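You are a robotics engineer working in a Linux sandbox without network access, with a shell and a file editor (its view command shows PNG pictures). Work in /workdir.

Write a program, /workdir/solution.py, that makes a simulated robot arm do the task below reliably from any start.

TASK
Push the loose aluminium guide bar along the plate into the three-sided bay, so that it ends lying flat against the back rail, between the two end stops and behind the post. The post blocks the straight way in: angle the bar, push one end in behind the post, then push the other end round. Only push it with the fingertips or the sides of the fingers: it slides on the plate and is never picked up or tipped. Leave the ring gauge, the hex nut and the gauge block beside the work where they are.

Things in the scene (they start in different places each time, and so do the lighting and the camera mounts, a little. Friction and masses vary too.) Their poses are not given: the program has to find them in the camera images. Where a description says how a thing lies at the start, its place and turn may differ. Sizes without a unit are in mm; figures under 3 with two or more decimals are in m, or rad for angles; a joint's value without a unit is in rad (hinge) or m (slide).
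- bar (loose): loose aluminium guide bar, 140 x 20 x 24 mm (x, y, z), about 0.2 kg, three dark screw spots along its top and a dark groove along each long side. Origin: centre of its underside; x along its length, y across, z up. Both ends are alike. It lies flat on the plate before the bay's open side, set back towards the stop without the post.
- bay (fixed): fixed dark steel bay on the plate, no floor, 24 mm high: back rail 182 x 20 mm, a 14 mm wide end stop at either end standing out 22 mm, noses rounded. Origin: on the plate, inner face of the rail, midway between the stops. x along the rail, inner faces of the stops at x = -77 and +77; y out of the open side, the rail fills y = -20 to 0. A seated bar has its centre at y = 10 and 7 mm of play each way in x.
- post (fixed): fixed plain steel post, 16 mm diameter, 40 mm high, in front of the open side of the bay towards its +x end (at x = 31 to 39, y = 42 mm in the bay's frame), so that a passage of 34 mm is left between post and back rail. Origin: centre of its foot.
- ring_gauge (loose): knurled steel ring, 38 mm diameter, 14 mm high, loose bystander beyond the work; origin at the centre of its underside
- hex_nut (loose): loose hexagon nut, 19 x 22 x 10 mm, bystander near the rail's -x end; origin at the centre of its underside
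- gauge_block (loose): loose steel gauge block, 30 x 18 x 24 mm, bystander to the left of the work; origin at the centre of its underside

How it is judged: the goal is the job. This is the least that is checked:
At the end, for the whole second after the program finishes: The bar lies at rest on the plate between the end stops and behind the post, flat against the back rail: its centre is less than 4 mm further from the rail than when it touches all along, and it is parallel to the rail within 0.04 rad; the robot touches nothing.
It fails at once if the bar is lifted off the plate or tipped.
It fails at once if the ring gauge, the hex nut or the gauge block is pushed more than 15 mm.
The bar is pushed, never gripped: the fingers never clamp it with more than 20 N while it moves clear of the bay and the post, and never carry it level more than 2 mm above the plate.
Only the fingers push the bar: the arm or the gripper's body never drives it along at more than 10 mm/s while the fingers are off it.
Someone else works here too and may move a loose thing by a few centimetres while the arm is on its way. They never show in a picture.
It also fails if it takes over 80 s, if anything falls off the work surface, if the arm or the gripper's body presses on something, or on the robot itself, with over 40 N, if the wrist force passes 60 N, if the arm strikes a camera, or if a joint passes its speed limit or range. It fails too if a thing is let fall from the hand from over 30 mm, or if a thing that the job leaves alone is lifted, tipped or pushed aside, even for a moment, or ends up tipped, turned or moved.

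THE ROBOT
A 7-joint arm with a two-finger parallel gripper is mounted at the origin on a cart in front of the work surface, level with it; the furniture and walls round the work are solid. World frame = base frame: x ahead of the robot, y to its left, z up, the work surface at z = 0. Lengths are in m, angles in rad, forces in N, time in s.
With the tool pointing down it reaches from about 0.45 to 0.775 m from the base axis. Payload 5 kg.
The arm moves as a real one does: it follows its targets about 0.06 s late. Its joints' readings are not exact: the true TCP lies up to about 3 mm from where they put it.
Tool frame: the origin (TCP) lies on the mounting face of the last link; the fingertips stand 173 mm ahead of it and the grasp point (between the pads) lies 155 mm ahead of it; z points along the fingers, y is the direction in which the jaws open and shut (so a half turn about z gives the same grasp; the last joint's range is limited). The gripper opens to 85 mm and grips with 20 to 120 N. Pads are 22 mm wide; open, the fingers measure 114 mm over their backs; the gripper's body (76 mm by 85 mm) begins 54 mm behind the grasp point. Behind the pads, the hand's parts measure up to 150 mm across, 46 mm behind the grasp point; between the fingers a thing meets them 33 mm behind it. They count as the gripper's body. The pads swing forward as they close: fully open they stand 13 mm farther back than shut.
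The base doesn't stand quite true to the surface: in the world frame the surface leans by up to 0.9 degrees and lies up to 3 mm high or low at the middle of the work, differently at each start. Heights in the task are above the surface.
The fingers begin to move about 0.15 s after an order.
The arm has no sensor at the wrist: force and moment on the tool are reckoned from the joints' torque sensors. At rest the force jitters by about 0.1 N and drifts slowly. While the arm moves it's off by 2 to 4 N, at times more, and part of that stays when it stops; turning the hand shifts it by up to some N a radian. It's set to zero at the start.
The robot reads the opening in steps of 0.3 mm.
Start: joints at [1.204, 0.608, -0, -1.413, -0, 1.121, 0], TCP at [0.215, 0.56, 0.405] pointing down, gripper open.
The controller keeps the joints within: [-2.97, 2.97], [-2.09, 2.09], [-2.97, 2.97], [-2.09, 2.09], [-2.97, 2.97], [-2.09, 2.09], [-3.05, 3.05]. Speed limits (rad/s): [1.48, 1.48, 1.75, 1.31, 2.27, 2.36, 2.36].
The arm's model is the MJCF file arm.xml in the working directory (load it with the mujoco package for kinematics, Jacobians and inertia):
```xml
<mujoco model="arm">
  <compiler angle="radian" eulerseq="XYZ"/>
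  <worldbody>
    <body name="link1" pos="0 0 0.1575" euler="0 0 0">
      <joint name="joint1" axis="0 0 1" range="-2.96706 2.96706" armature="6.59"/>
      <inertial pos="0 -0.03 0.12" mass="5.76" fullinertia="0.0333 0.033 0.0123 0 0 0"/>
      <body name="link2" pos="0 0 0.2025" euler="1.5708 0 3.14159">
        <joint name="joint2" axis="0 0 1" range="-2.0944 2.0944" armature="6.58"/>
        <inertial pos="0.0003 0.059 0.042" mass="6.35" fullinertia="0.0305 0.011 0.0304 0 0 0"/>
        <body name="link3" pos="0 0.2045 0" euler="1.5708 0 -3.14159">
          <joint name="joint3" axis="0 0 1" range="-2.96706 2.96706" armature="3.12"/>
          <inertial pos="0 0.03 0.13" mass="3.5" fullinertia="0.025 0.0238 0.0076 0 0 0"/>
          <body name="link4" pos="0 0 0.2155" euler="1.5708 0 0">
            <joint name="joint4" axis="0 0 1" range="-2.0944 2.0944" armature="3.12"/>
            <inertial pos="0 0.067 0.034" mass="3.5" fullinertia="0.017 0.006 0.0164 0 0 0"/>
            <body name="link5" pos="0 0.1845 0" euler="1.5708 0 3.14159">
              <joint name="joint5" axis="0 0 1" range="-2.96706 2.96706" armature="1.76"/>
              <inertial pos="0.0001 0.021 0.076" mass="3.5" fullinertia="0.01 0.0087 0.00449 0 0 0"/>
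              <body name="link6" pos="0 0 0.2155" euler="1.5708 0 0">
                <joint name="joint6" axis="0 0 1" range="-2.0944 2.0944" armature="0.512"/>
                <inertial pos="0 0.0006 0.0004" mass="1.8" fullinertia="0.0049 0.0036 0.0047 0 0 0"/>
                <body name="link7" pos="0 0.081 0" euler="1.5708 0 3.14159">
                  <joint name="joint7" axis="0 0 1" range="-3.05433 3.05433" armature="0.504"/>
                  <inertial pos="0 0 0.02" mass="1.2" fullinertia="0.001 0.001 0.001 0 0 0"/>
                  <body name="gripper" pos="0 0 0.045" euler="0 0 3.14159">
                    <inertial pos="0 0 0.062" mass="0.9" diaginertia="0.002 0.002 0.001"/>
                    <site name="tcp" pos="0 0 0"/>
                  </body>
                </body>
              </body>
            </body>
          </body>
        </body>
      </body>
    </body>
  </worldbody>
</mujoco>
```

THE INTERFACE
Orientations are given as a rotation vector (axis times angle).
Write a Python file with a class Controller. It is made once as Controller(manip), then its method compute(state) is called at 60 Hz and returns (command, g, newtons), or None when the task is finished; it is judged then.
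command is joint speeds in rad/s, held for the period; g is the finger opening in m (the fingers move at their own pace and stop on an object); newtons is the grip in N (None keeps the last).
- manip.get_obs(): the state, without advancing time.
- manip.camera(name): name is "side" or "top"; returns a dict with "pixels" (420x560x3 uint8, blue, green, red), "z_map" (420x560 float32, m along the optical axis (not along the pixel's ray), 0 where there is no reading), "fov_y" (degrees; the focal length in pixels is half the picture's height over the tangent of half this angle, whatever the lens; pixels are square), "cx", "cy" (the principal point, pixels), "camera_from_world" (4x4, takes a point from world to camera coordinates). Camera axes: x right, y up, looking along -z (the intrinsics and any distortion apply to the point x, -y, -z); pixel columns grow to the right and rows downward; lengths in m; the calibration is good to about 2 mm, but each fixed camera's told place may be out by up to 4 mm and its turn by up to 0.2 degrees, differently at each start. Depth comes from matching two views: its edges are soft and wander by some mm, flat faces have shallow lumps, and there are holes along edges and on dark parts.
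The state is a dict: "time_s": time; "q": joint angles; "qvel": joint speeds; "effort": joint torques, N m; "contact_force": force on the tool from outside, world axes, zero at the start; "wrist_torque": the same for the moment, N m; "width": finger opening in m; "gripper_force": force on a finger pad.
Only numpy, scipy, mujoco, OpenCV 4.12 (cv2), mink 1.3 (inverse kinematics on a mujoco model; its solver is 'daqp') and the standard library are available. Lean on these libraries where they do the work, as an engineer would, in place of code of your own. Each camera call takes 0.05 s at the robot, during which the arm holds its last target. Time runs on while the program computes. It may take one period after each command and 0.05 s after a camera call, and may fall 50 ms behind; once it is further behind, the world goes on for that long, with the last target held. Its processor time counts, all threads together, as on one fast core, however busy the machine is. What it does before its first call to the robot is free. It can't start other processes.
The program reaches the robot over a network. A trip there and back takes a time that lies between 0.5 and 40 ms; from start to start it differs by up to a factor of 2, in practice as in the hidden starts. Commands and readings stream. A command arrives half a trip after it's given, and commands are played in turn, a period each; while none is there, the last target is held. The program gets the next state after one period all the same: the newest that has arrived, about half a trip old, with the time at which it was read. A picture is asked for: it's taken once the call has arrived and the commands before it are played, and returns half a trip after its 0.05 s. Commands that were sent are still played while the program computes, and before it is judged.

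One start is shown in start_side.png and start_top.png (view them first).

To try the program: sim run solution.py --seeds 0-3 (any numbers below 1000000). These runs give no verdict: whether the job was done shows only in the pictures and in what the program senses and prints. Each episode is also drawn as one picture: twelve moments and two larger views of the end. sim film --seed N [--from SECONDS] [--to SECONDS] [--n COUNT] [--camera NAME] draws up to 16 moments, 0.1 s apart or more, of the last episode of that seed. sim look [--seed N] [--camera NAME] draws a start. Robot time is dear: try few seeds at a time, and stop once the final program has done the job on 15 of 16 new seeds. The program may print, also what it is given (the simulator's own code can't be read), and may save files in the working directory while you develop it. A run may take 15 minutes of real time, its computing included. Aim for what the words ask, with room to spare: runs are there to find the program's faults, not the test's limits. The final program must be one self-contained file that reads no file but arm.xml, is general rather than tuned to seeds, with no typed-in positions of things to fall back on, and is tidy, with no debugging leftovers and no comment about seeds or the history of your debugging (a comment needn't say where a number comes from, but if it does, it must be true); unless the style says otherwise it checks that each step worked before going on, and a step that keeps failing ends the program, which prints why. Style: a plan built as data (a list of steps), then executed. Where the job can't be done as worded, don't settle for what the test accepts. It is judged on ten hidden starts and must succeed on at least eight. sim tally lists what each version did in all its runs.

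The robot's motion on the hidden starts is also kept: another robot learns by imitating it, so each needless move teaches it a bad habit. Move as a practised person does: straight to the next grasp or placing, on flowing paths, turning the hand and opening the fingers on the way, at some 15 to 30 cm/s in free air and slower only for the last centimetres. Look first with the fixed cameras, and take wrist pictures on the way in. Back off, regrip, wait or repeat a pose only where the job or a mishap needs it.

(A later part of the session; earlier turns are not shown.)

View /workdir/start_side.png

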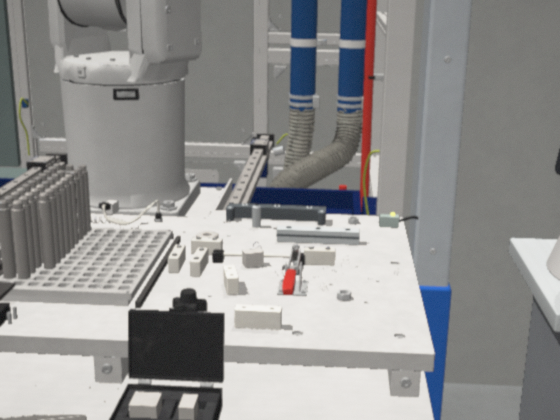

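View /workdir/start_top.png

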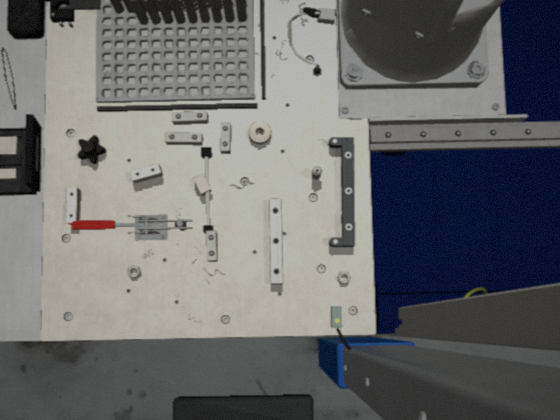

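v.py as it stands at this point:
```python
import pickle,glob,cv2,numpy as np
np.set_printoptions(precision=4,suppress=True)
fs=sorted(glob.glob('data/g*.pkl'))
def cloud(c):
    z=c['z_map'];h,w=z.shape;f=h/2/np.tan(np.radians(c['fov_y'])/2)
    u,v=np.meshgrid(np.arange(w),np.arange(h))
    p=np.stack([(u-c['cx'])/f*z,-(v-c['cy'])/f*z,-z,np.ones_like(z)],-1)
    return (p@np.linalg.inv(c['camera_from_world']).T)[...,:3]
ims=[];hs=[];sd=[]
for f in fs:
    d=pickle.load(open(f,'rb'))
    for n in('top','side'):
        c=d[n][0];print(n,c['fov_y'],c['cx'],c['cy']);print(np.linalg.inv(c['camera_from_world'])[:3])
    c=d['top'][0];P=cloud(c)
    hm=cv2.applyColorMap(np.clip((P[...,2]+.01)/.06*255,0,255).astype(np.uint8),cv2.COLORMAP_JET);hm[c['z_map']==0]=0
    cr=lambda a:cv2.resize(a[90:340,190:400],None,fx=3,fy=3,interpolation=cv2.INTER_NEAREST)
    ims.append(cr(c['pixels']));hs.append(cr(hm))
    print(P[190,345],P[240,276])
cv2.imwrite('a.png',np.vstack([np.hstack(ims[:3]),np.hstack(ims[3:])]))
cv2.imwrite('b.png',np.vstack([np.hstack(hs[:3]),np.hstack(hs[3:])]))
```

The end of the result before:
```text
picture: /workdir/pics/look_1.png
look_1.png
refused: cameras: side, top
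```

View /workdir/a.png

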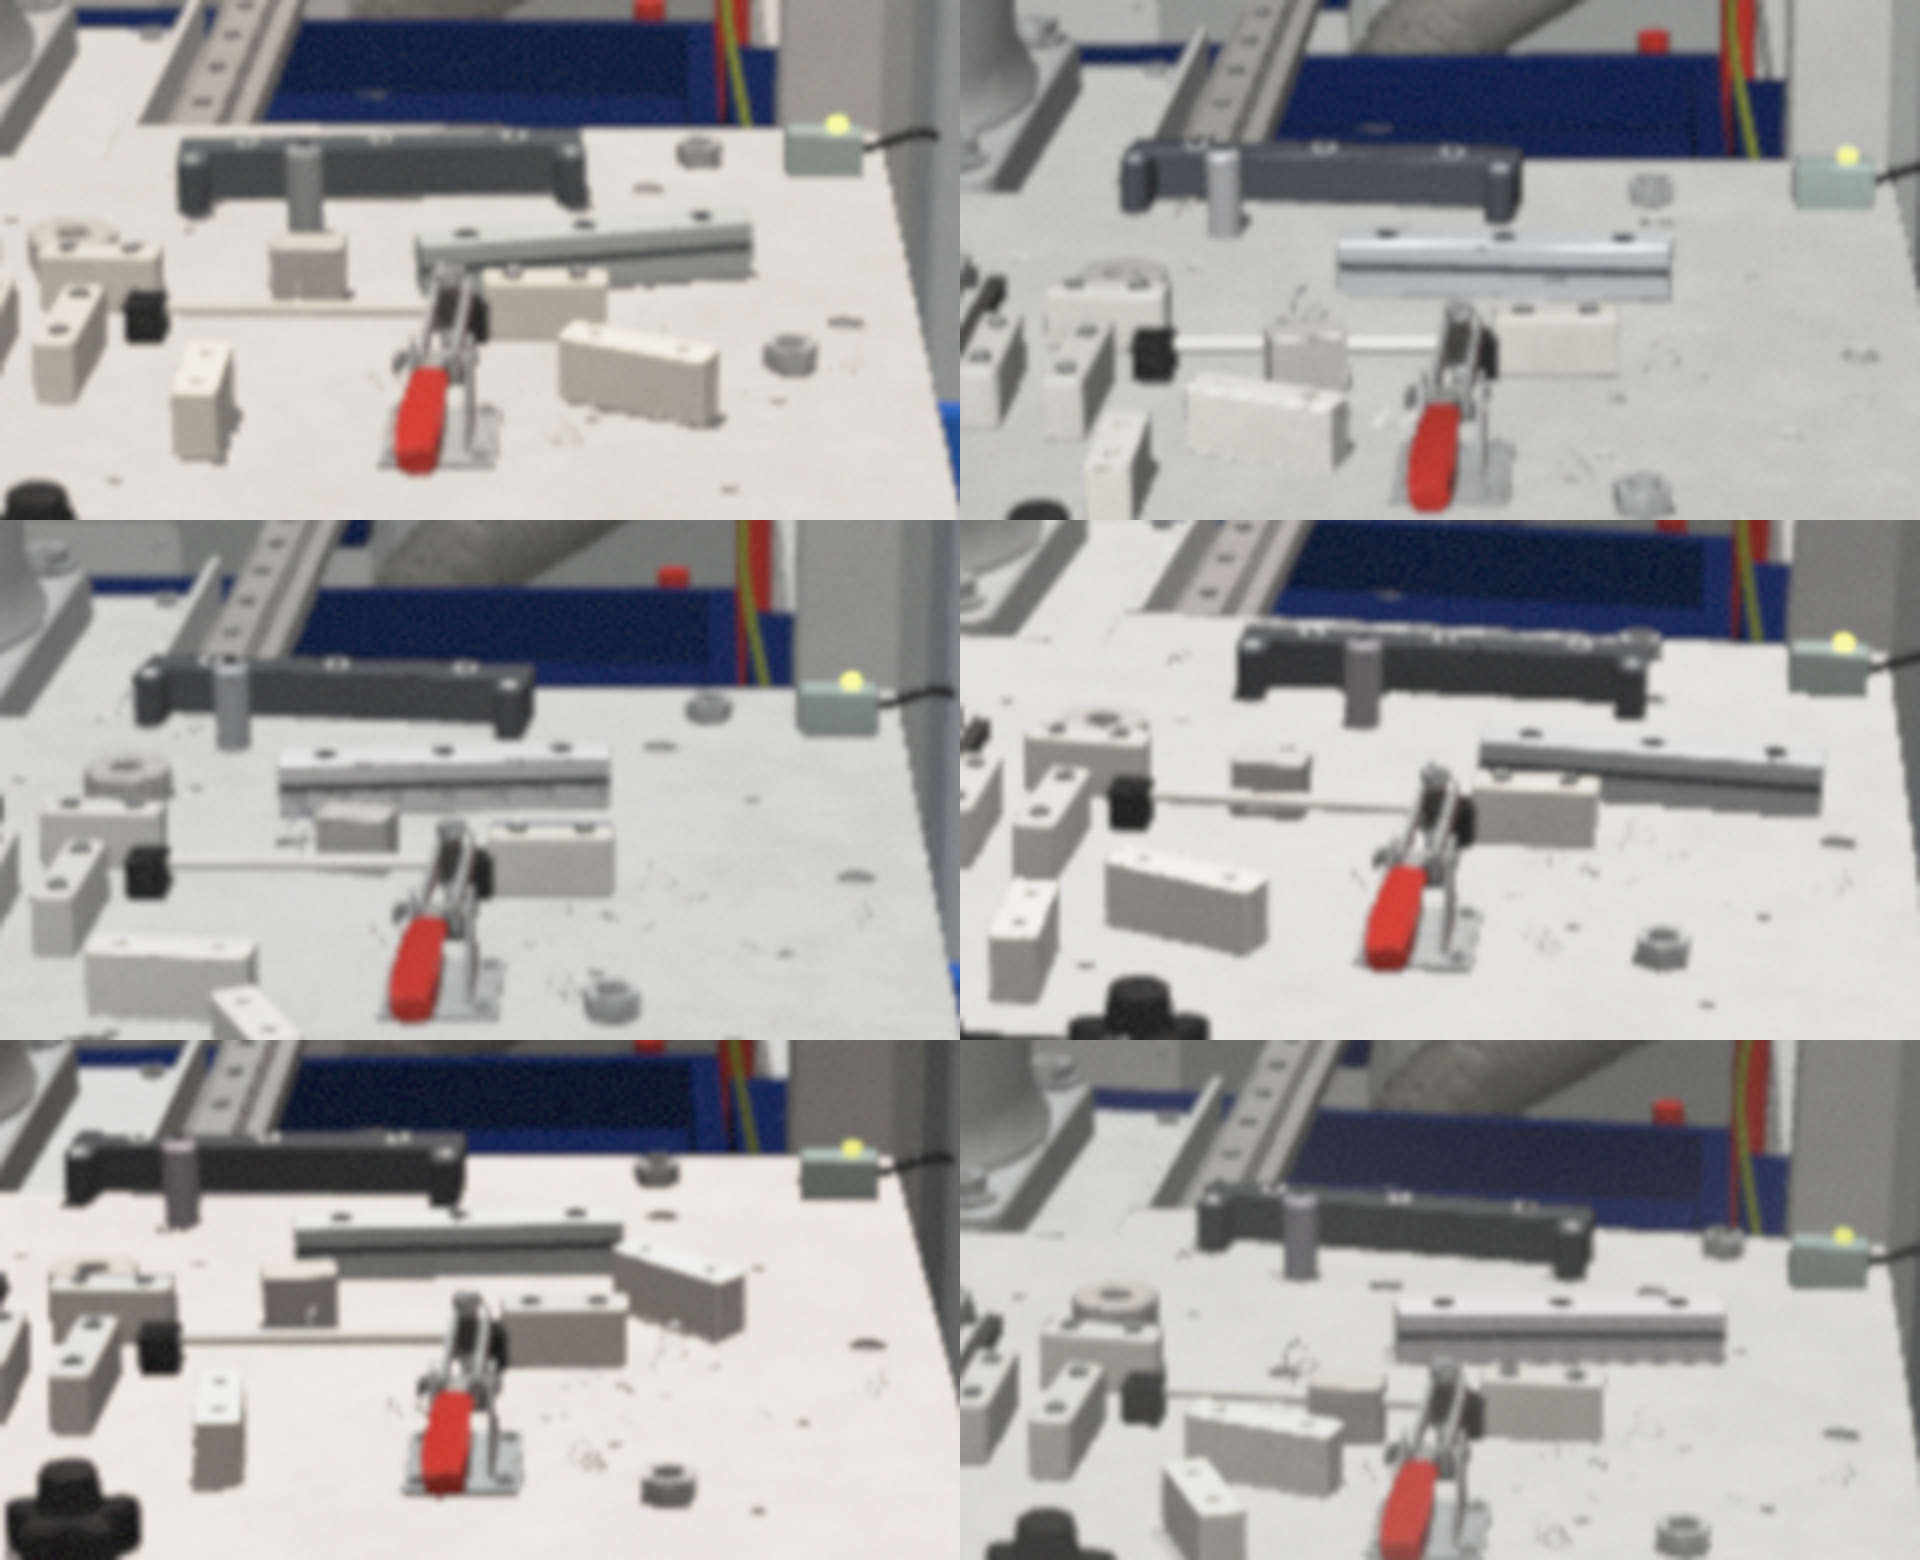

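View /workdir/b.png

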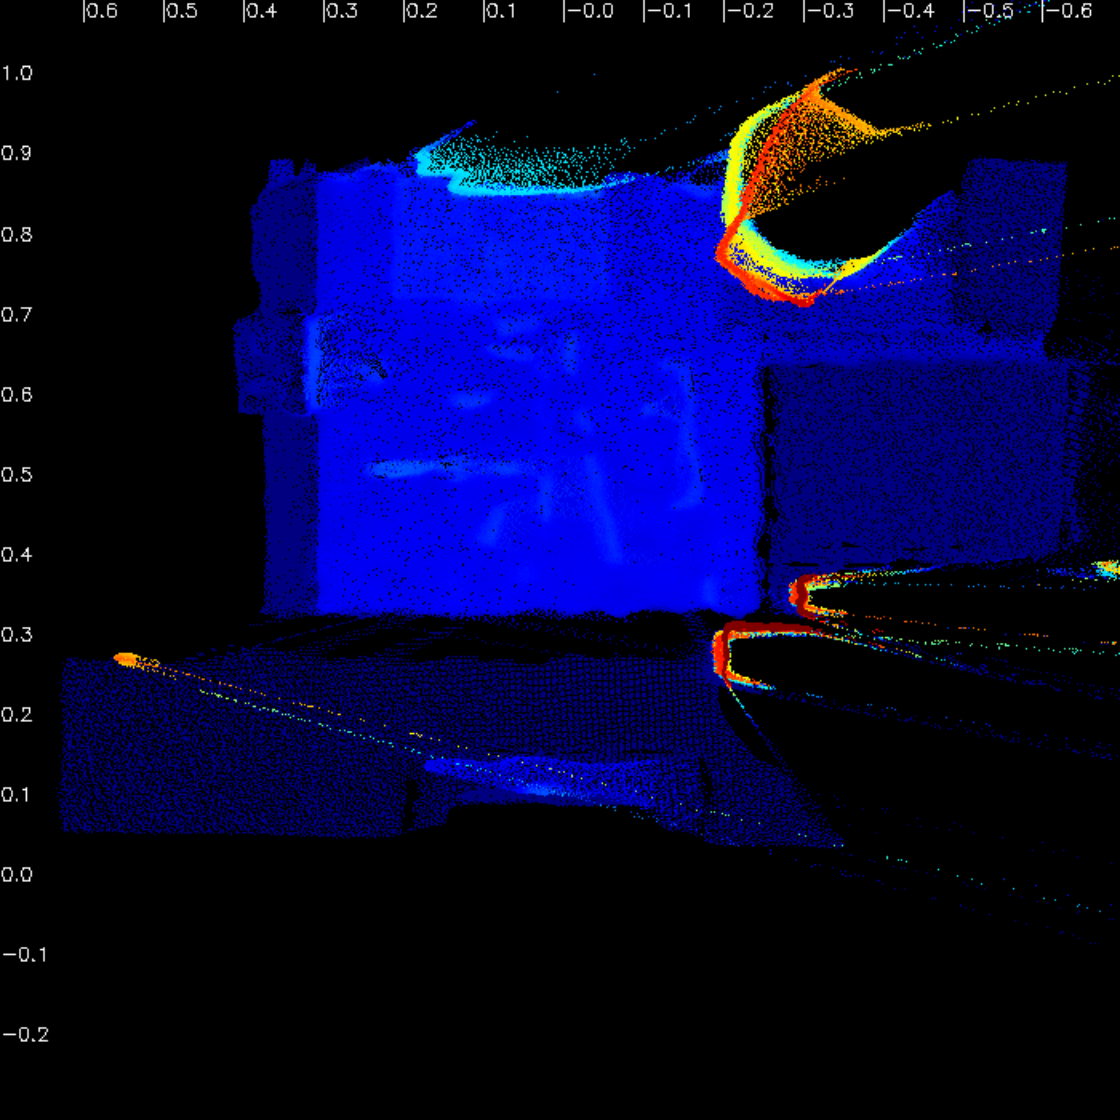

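```bash
cd /workdir; cat > v3.py <<'E'
import pickle,glob,cv2,numpy as np
np.set_printoptions(precision=1,suppress=True,linewidth=200)
fs=sorted(glob.glob('data/g*.pkl'))
def proj(c,P):
    T=c['camera_from_world'];p=P@T[:3,:3].T+T[:3,3];f=210/np.tan(np.radians(c['fov_y'])/2)
    return np.stack([c['cx']+f*p[...,0]/-p[...,2],c['cy']-f*p[...,1]/-p[...,2]],-1).astype(np.float32)
X,Y=np.meshgrid(np.arange(.33,.72,.0005),np.arange(-.25,.08,.0005))
ims=[]
for f in fs:
    d=pickle.load(open(f,'rb'));c=d['top'][0]
    im=cv2.remap(c['pixels'],proj(c,np.stack([X,Y,X*0+.024],-1)),None,cv2.INTER_CUBIC)
    g=im.astype(np.float32).mean(-1);bg=np.median(g);g/=bg
    dog=cv2.GaussianBlur(g,None,4)-cv2.GaussianBlur(g,None,8)
    cl=cv2.morphologyEx(g,cv2.MORPH_OPEN,np.ones((25,25)))
    pk=(dog==cv2.dilate(dog,np.ones((15,15))))&(dog>.05)&(cv2.GaussianBlur(g,None,12)<.7)
    print('bright',[(round(X[i,j]*1e3,1),round(Y[i,j]*1e3,1),round(float(dog[i,j]),2)) for i,j in np.argwhere(pk)].__repr__().replace('np.float64',''))
    pk=(dog==cv2.erode(dog,np.ones((15,15))))&(dog<-.17)
    print('dark',[(round(X[i,j]*1e3,1),round(Y[i,j]*1e3,1),round(float(dog[i,j]),2)) for i,j in np.argwhere(pk)].__repr__().replace('np.float64',''))
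    ims.append(im[::-1])
    a,b=d['top'];print('depth repeat',np.std((a['z_map']-b['z_map'])[150:300,240:320]*(a['z_map']*b['z_map']>0)[150:300,240:320])*1e3, np.std(cv2.blur((a['z_map']-b['z_map'])*(a['z_map']*b['z_map']>0),(9,9))[150:300,240:320])*1e3)
cv2.imwrite('a.png',np.vstack([np.hstack(ims[:2]),np.hstack(ims[4:])]))
import mujoco
m=mujoco.MjModel.from_xml_path('arm.xml');dd=mujoco.MjData(m);dd.qpos[:]=[1.204, 0.608, -0, -1.413, -0, 1.121, 0];mujoco.mj_kinematics(m,dd);print(dd.site_xmat.reshape(3,3)*100,dd.xpos*1e3)
E
python v3.py
```

View /workdir/a.png

```text
bright [((502.0), (-166.0), 0.1), ((495.5), (-163.0), 0.1), ((556.5), (-156.5), 0.11), ((614.0), (-153.0), 0.1), ((620.5), (-152.5), 0.1), ((472.0), (-146.0), 0.19), ((638.5), (-131.0), 0.18), ((719.5), (-54.0), 0.18), ((719.5), (-46.0), 0.19), ((719.5), (-26.5), 0.17), ((719.5), (-8.5), 0.17), ((719.5), (8.0), 0.18), ((719.5), (16.0), 0.18), ((719.5), (29.0), 0.18), ((719.5), (43.5), 0.18), ((719.5), (52.0), 0.17), ((719.5), (59.0), 0.17), ((719.5), (75.0), 0.16)]
dark [((534.5), (-203.0), -0.19), ((330.0), (-191.0), -0.2), ((336.0), (-188.5), -0.2), ((710.5), (-115.0), -0.19), ((578.5), (-107.5), -0.18), ((632.5), (-105.5), -0.18), ((657.0), (-63.5), -0.17), ((415.5), (-62.0), -0.28), ((710.0), (-60.5), -0.22), ((464.0), (-50.0), -0.28), ((512.5), (-38.5), -0.28), ((559.0), (-32.0), -0.2), ((632.5), (-15.0), -0.21), ((709.5), (10.0), -0.17), ((507.0), (15.0), -0.26), ((627.5), (16.0), -0.22), ((639.0), (16.5), -0.19), ((685.0), (22.0), -0.18), ((507.0), (24.0), -0.25), ((639.0), (26.0), -0.19), ((628.0), (26.5), -0.22), ((515.0), (58.0), -0.2), ((457.5), (74.0), -0.18)]
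depth repeat 4.81402 2.5114381
bright [((659.0), (-208.0), 0.12), ((652.5), (-207.5), 0.13), ((600.0), (-201.5), 0.11), ((592.0), (-201.0), 0.13), ((532.0), (-196.0), 0.12), ((539.5), (-194.0), 0.12), ((665.0), (-191.5), 0.15), ((681.0), (-186.0), 0.22), ((513.5), (-172.5), 0.22)]
dark [((330.0), (-242.0), -0.2), ((330.0), (-218.0), -0.19), ((330.0), (-197.5), -0.2), ((342.0), (-192.0), -0.21), ((673.0), (-181.0), -0.23), ((330.0), (-173.0), -0.19), ((508.5), (-166.0), -0.21), ((330.0), (-159.5), -0.18), ((627.0), (-151.5), -0.19), ((330.0), (-151.0), -0.18), ((718.0), (-119.0), -0.17), ((638.5), (-109.0), -0.19), ((558.0), (-83.0), -0.28), ((508.0), (-81.0), -0.29), ((457.5), (-78.5), -0.3), ((646.0), (-69.0), -0.18), ((716.5), (-65.0), -0.18), ((670.0), (-62.0), -0.17), ((471.0), (-59.5), -0.18), ((639.0), (-19.0), -0.22), ((639.0), (-11.0), -0.2), ((513.0), (12.0), -0.27), ((634.0), (12.0), -0.22), ((645.0), (13.0), -0.19), ((692.5), (18.0), -0.2), ((512.5), (20.0), -0.26), ((645.0), (22.5), -0.19), ((634.5), (23.0), -0.2), ((563.5), (25.0), -0.25), ((655.0), (28.0), -0.18), ((655.0), (35.5), -0.18), ((691.5), (40.5), -0.19), ((655.5), (45.5), -0.19), ((655.5), (50.0), -0.19), ((520.0), (54.5), -0.21), ((691.5), (57.5), -0.18), ((656.0), (58.0), -0.19), ((393.0), (68.5), -0.22), ((691.0), (69.0), -0.21), ((656.5), (70.0), -0.18)]
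depth repeat 4.7521863 2.428418
bright [((648.5), (-220.0), 0.12), ((655.5), (-219.5), 0.14), ((596.5), (-215.5), 0.14), ((589.0), (-213.5), 0.13), ((529.5), (-211.0), 0.13), ((535.5), (-207.0), 0.14), ((662.0), (-207.0), 0.15), ((530.0), (-206.5), 0.13), ((678.0), (-201.5), 0.23), ((510.5), (-185.0), 0.24), ((711.0), (24.0), 0.09)]
dark [((330.0), (-240.0), -0.22), ((330.0), (-227.5), -0.23), ((330.0), (-216.0), -0.23), ((330.0), (-196.5), -0.2), ((670.5), (-194.5), -0.21), ((342.0), (-192.5), -0.19), ((330.0), (-183.5), -0.21), ((506.0), (-178.0), -0.2), ((330.0), (-174.5), -0.22), ((330.0), (-156.0), -0.22), ((466.5), (-108.0), -0.18), ((500.5), (-106.5), -0.18), ((483.5), (-95.0), -0.33), ((533.5), (-90.5), -0.32), ((583.5), (-86.0), -0.34), ((716.0), (-66.5), -0.17), ((568.0), (-30.0), -0.19), ((549.0), (-25.0), -0.17), ((639.5), (-20.0), -0.2), ((634.0), (11.5), -0.22), ((513.0), (12.0), -0.26), ((645.5), (12.5), -0.19), ((513.0), (19.5), -0.26), ((645.5), (21.5), -0.2), ((634.5), (22.0), -0.21), ((521.5), (54.0), -0.2)]
depth repeat 4.527992 2.1741176
bright [((467.5), (-171.0), 0.11), ((474.5), (-170.5), 0.13), ((527.5), (-170.0), 0.11), ((535.0), (-170.0), 0.12), ((595.0), (-168.0), 0.12), ((600.5), (-155.0), 0.17), ((446.5), (-150.5), 0.21), ((614.5), (-147.5), 0.21), ((719.5), (-62.0), 0.1), ((719.5), (-30.0), 0.09), ((719.5), (-20.0), 0.08), ((719.5), (1.0), 0.08), ((707.0), (8.5), 0.11), ((625.5), (13.0), 0.08), ((648.0), (15.5), 0.14), ((719.5), (17.5), 0.13), ((707.0), (21.0), 0.14), ((705.5), (30.0), 0.11), ((719.5), (37.0), 0.11), ((719.5), (51.0), 0.1), ((706.0), (56.0), 0.08), ((516.0), (57.5), 0.1), ((706.0), (74.5), 0.1), ((719.5), (79.5), 0.1)]
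dark [((330.0), (-200.0), -0.23), ((338.0), (-196.5), -0.21), ((441.5), (-177.5), -0.17), ((443.5), (-143.5), -0.21), ((607.5), (-142.5), -0.21), ((554.0), (-117.5), -0.21), ((712.0), (-69.0), -0.19), ((485.0), (-52.5), -0.28), ((435.5), (-50.0), -0.29), ((385.0), (-47.0), -0.28), ((635.5), (-23.0), -0.19), ((570.0), (-6.5), -0.17), ((508.5), (7.5), -0.24), ((629.5), (7.5), -0.21), ((641.5), (9.5), -0.18), ((688.5), (14.0), -0.17), ((508.5), (15.5), -0.24), ((630.5), (18.5), -0.19), ((641.5), (18.5), -0.18), ((517.0), (49.5), -0.21)]
depth repeat 4.6077557 2.0645847
bright [((711.5), (-215.0), 0.07), ((681.5), (-213.0), 0.13), ((615.0), (-212.5), 0.12), ((622.0), (-211.0), 0.12), ((563.0), (-209.0), 0.13), ((556.0), (-208.0), 0.12), ((687.0), (-197.0), 0.17), ((702.5), (-194.5), 0.22), ((535.5), (-186.5), 0.22), ((651.0), (-162.5), 0.08), ((719.5), (-60.5), 0.21), ((719.5), (-43.0), 0.2), ((719.5), (-11.5), 0.18), ((719.5), (4.0), 0.22), ((501.5), (13.0), 0.13), ((624.5), (15.5), 0.1), ((719.5), (22.5), 0.21), ((705.0), (29.5), 0.14), ((719.5), (35.0), 0.2), ((705.0), (45.5), 0.11), ((705.5), (56.5), 0.12), ((516.0), (60.0), 0.07), ((719.5), (69.0), 0.17), ((657.5), (79.5), 0.11)]
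dark [((527.5), (-213.0), -0.19), ((330.0), (-196.0), -0.22), ((695.0), (-187.5), -0.22), ((530.5), (-180.0), -0.21), ((643.5), (-160.5), -0.22), ((476.0), (-103.5), -0.27), ((526.0), (-101.5), -0.28), ((575.5), (-99.0), -0.28), ((678.5), (-68.0), -0.21), ((711.0), (-67.0), -0.23), ((572.0), (-43.5), -0.19), ((570.5), (-35.0), -0.19), ((634.0), (-20.5), -0.22), ((634.0), (-12.5), -0.2), ((712.5), (6.5), -0.18), ((508.5), (10.5), -0.26), ((628.5), (10.5), -0.23), ((640.5), (12.0), -0.19), ((687.0), (17.0), -0.2), ((508.5), (18.0), -0.25), ((640.5), (20.5), -0.19), ((629.5), (21.0), -0.21), ((650.5), (26.0), -0.18), ((686.0), (39.5), -0.18), ((686.0), (47.0), -0.18), ((650.5), (48.0), -0.18), ((518.0), (53.0), -0.19), ((651.0), (58.5), -0.17), ((686.0), (67.5), -0.19), ((596.5), (79.5), -0.21)]
depth repeat 4.802288 2.4621296
bright [((619.0), (-219.0), 0.13), ((611.5), (-218.5), 0.1), ((559.5), (-213.5), 0.1), ((551.5), (-213.0), 0.11), ((492.0), (-207.5), 0.09), ((498.5), (-205.5), 0.11), ((624.0), (-204.5), 0.16), ((640.5), (-199.0), 0.22), ((473.5), (-184.5), 0.21), ((716.5), (-47.5), 0.13), ((719.5), (2.0), 0.16), ((498.0), (14.5), 0.14), ((716.5), (18.0), 0.13), ((702.0), (30.0), 0.14), ((719.5), (54.0), 0.16), ((703.0), (59.5), 0.15), ((513.0), (62.0), 0.06), ((703.0), (64.5), 0.15), ((719.5), (67.0), 0.17), ((654.0), (79.5), 0.11), ((719.5), (79.5), 0.14)]
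dark [((330.0), (-193.5), -0.23), ((633.0), (-193.0), -0.22), ((468.0), (-179.0), -0.2), ((587.5), (-162.0), -0.21), ((709.5), (-119.0), -0.19), ((424.5), (-88.5), -0.28), ((474.0), (-80.5), -0.3), ((523.0), (-73.0), -0.29), ((709.5), (-66.0), -0.24), ((710.0), (-55.0), -0.18), ((708.5), (-44.5), -0.19), ((708.0), (-36.5), -0.18), ((708.5), (-24.5), -0.18), ((631.0), (-19.5), -0.21), ((709.0), (-16.0), -0.18), ((631.0), (-11.5), -0.19), ((709.0), (-6.0), -0.18), ((710.0), (1.5), -0.17), ((626.0), (11.5), -0.23), ((506.0), (12.0), -0.25), ((637.0), (12.5), -0.21), ((684.0), (17.5), -0.2), ((505.5), (20.0), -0.24), ((708.5), (20.0), -0.18), ((637.0), (21.5), -0.21), ((627.0), (22.0), -0.22), ((537.0), (24.5), -0.19), ((647.5), (26.5), -0.18), ((598.0), (53.5), -0.19), ((683.0), (54.0), -0.17), ((514.5), (54.5), -0.2), ((710.0), (64.5), -0.17), ((597.5), (65.5), -0.19), ((683.0), (67.5), -0.19), ((548.5), (68.5), -0.19), ((710.5), (74.5), -0.17), ((562.5), (75.0), -0.18)]
depth repeat 4.5281873 2.1127603
[[  35.9   93.3   -0. ]
 [  93.3  -35.9   -0. ]
 [  -0.    -0.  -100. ]] [[  0.    0.    0. ]
 [  0.    0.  157.5]
 [  0.    0.  360. ]
 [ 41.9 109.  527.9]
 [ 86.  224.  704.7]
 [145.6 379.  624.4]
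 [215.2 560.1 530.7]
 [215.2 560.1 449.7]
 [215.2 560.1 404.7]]
```

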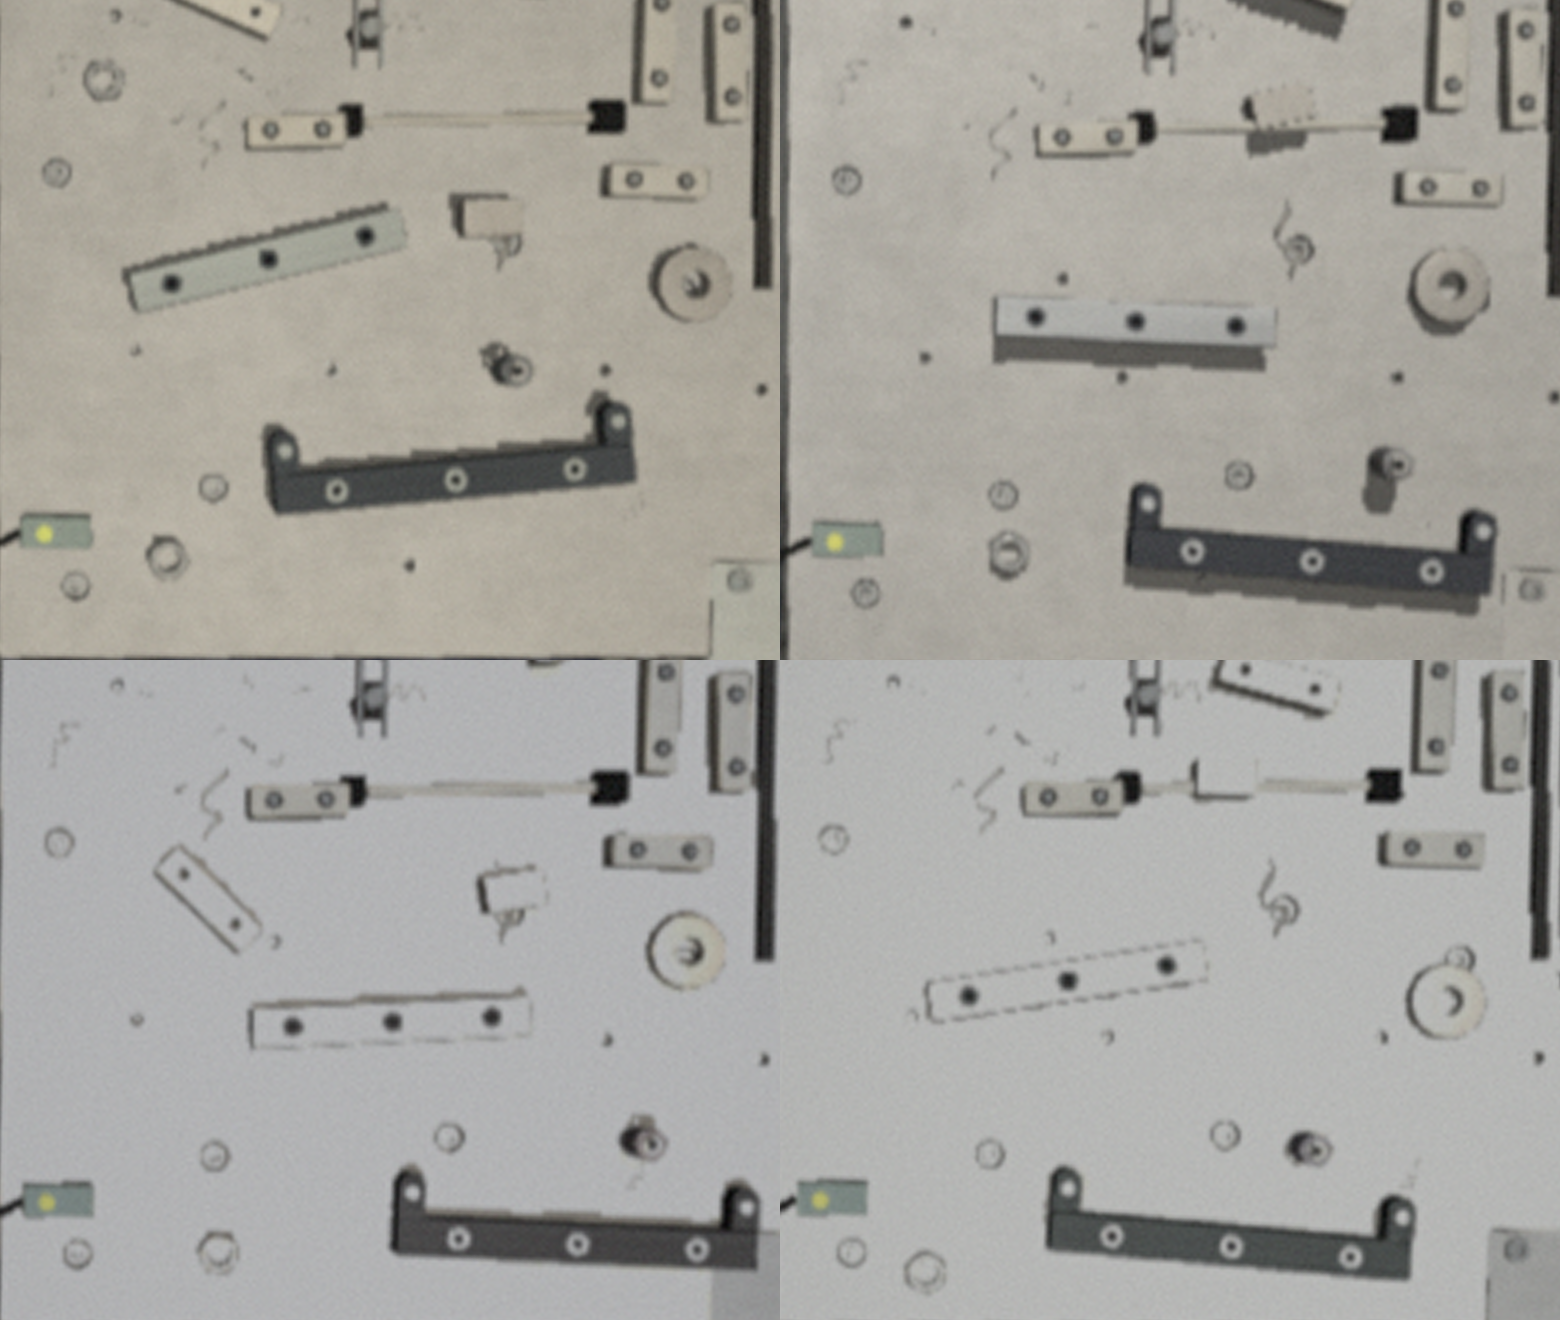

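```bash
cd /workdir; cat > probe.py <<'E'
import numpy as np, pickle, os, cv2, mujoco, mink, itertools
from scipy.spatial.transform import Rotation as R
def proj(c,P):
    T=c['camera_from_world'];p=P@T[:3,:3].T+T[:3,3];f=210/np.tan(np.radians(c['fov_y'])/2)
    return np.stack([c['cx']+f*p[...,0]/-p[...,2],c['cy']-f*p[...,1]/-p[...,2]],-1).astype(np.float32)
def bar(c):
    X,Y=np.meshgrid(np.arange(.33,.72,.001),np.arange(-.2,.05,.001))
    g=cv2.remap(c['pixels'],proj(c,np.stack([X,Y,X*0+.024],-1)),None,cv2.INTER_CUBIC).astype(np.float32).mean(-1);g/=np.median(g)
    dog=cv2.GaussianBlur(g,None,2)-cv2.GaussianBlur(g,None,4)
    pk=np.array([(X[i,j],Y[i,j]) for i,j in np.argwhere((dog==cv2.erode(dog,np.ones((7,7))))&(dog<-.22))])
    for a,b in itertools.combinations(pk,2):
        if abs(np.linalg.norm(a-b)-.1)<.003 and np.linalg.norm(pk-(a+b)/2,axis=1).min()<.002:
            d=b-a; return (a+b)/2,np.arctan(d[1]/d[0])
class Controller:
    def __init__(s,m):
        s.m=m; s.model=mujoco.MjModel.from_xml_path('arm.xml'); s.g=s.run(); s.log=[];s.pics=[]
    def compute(s,st):
        s.st=st; s.log.append(st); return next(s.g,None)
    def snap(s): s.pics.append(dict(top=s.m.camera('top'),side=s.m.camera('side'),st=s.st,tip=s.p.copy()))
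    def run(s):
        cf=mink.Configuration(s.model,s.st['q'].copy()); t=mink.FrameTask('tcp','site',1,1)
        po=mink.PostureTask(s.model,[0,0,.02,0,0,0,0]);
        p0=cf.get_transform_frame_to_world('tcp','site').translation().copy(); s.p=p0
        s.snap(); c,a=bar(s.pics[0]['top'])
        e=c+np.array([-np.sin(a),np.cos(a)])*.033
        pol=lambda p:np.array([np.hypot(p[0],p[1]),np.arctan2(p[1],p[0])])
        A=np.r_[pol(p0),p0[2],-.367]; B=np.r_[pol(e),.173+.06,a]; B[0]=max(B[0],.435); C=B.copy();C[2]=.173+.03
        for (u,v,n,w,k,sw) in((A,B,180,.06,20,1),(B,C,30,.06,30,0),(C,C,50,.002,50,0)):
            for i in range(1,n+1):
                x=i/n;x=x*x*(3-2*x);y=u+(v-u)*x
                s.p=np.array([y[0]*np.cos(y[1]),y[0]*np.sin(y[1]),y[2]])
                Rm=R.from_euler('z',y[3]).as_matrix()@np.array([[0,1,0],[1,0,0],[0,0,-1.]])
                t.set_target(mink.SE3.from_rotation_and_translation(mink.SO3.from_matrix(Rm),s.p))
                po.set_target(np.array([0,0,-.35*(x if sw else 1),0,0,0,0]))
                vel=mink.solve_ik(cf,[t,po],1/60,'daqp',1e-6); cf.integrate_inplace(vel,1/60)
                s.log[-1]=dict(s.log[-1],qc=cf.q.copy())
                yield vel,w,20
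                if i%k==0: s.snap()
        print(os.getpid(),cf.q,s.st['q']-cf.q,cf.data.xpos[4],s.st['width'])
        pickle.dump((s.pics,s.log),open(f'data/p{os.getpid()}.pkl','wb'))
E
sim run probe.py --seeds 10-14
```

```text
seed 10: ran (6.89 s)
  peaks (forces smoothed over 0.04 s; joint_speed as a share of its limit): {'wrist_N': 10.39, 'joint_speed': 0.44}
  printed:
    1063 [ 0.13079443  0.82670958 -0.35       -1.72808002  0.42279636  0.66216392
     -2.14398377] [ 6.40883943e-07 -1.27294954e-06 -6.29465770e-07 -2.58164237e-06
     -9.56029572e-08 -3.66546734e-07  2.13630591e-06] [0.30635803 0.04029942 0.64446567] 0.002096
seed 11: ran (6.87 s)
  peaks (forces smoothed over 0.04 s; joint_speed as a share of its limit): {'wrist_N': 10.03, 'joint_speed': 0.38}
  printed:
    1064 [ 0.14881408  0.7399476  -0.35       -1.93079593  0.4588074   0.54922816
     -1.90239623] [-4.26961146e-06  8.06649378e-07  3.17230244e-06  2.77947651e-06
     -2.60519035e-06 -2.17703345e-06  2.06635423e-06] [0.28005528 0.04198616 0.67017125] 0.002096
seed 12: ran (6.87 s)
  peaks (forces smoothed over 0.04 s; joint_speed as a share of its limit): {'wrist_N': 9.63, 'joint_speed': 0.34}
  printed:
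    1067 [ 0.19322314  0.7027765  -0.35       -2.02100962  0.48280086  0.49766045
     -1.72441667] [-2.24559917e-06 -4.85455344e-07 -1.18090897e-06  1.12422342e-06
     -2.46003252e-06 -7.96464154e-07 -6.42771457e-06] [0.26641098 0.05212677 0.68048087] 0.002096
seed 13: ran (6.88 s)
  peaks (forces smoothed over 0.04 s; joint_speed as a share of its limit): {'wrist_N': 9.7, 'joint_speed': 0.37}
  printed:
    1069 [ 0.20354814  0.70568782 -0.35       -2.01383956  0.4806373   0.50179076
     -1.88538898] [-1.56871689e-06  4.76959367e-07 -1.29694301e-06 -1.08655024e-06
     -1.81237771e-06  3.72755185e-07 -2.42599677e-06] [0.26677121 0.05506301 0.6796892 ] 0.002096
seed 14: ran (6.87 s)
  peaks (forces smoothed over 0.04 s; joint_speed as a share of its limit): {'wrist_N': 9.75, 'joint_speed': 0.45}
  printed:
    1097 [ 0.19576248  0.75977895 -0.35       -1.88365767  0.44860726  0.57583802
     -2.2404823 ] [ 3.21951427e-07 -2.94573183e-06  4.18365756e-06 -1.19275740e-06
     -7.05391774e-06  1.29163117e-06  1.10937407e-06] [0.28375485 0.05626875 0.66449468] 0.002096
seed 10 drawn, picture: /workdir/pics/film_11_10.png
seed 11 drawn, picture: /workdir/pics/film_11_11.png
seed 12 drawn, picture: /workdir/pics/film_11_12.png
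seed 13 drawn, picture: /workdir/pics/film_11_13.png
seed 14 drawn, picture: /workdir/pics/film_11_14.png
5 run
```

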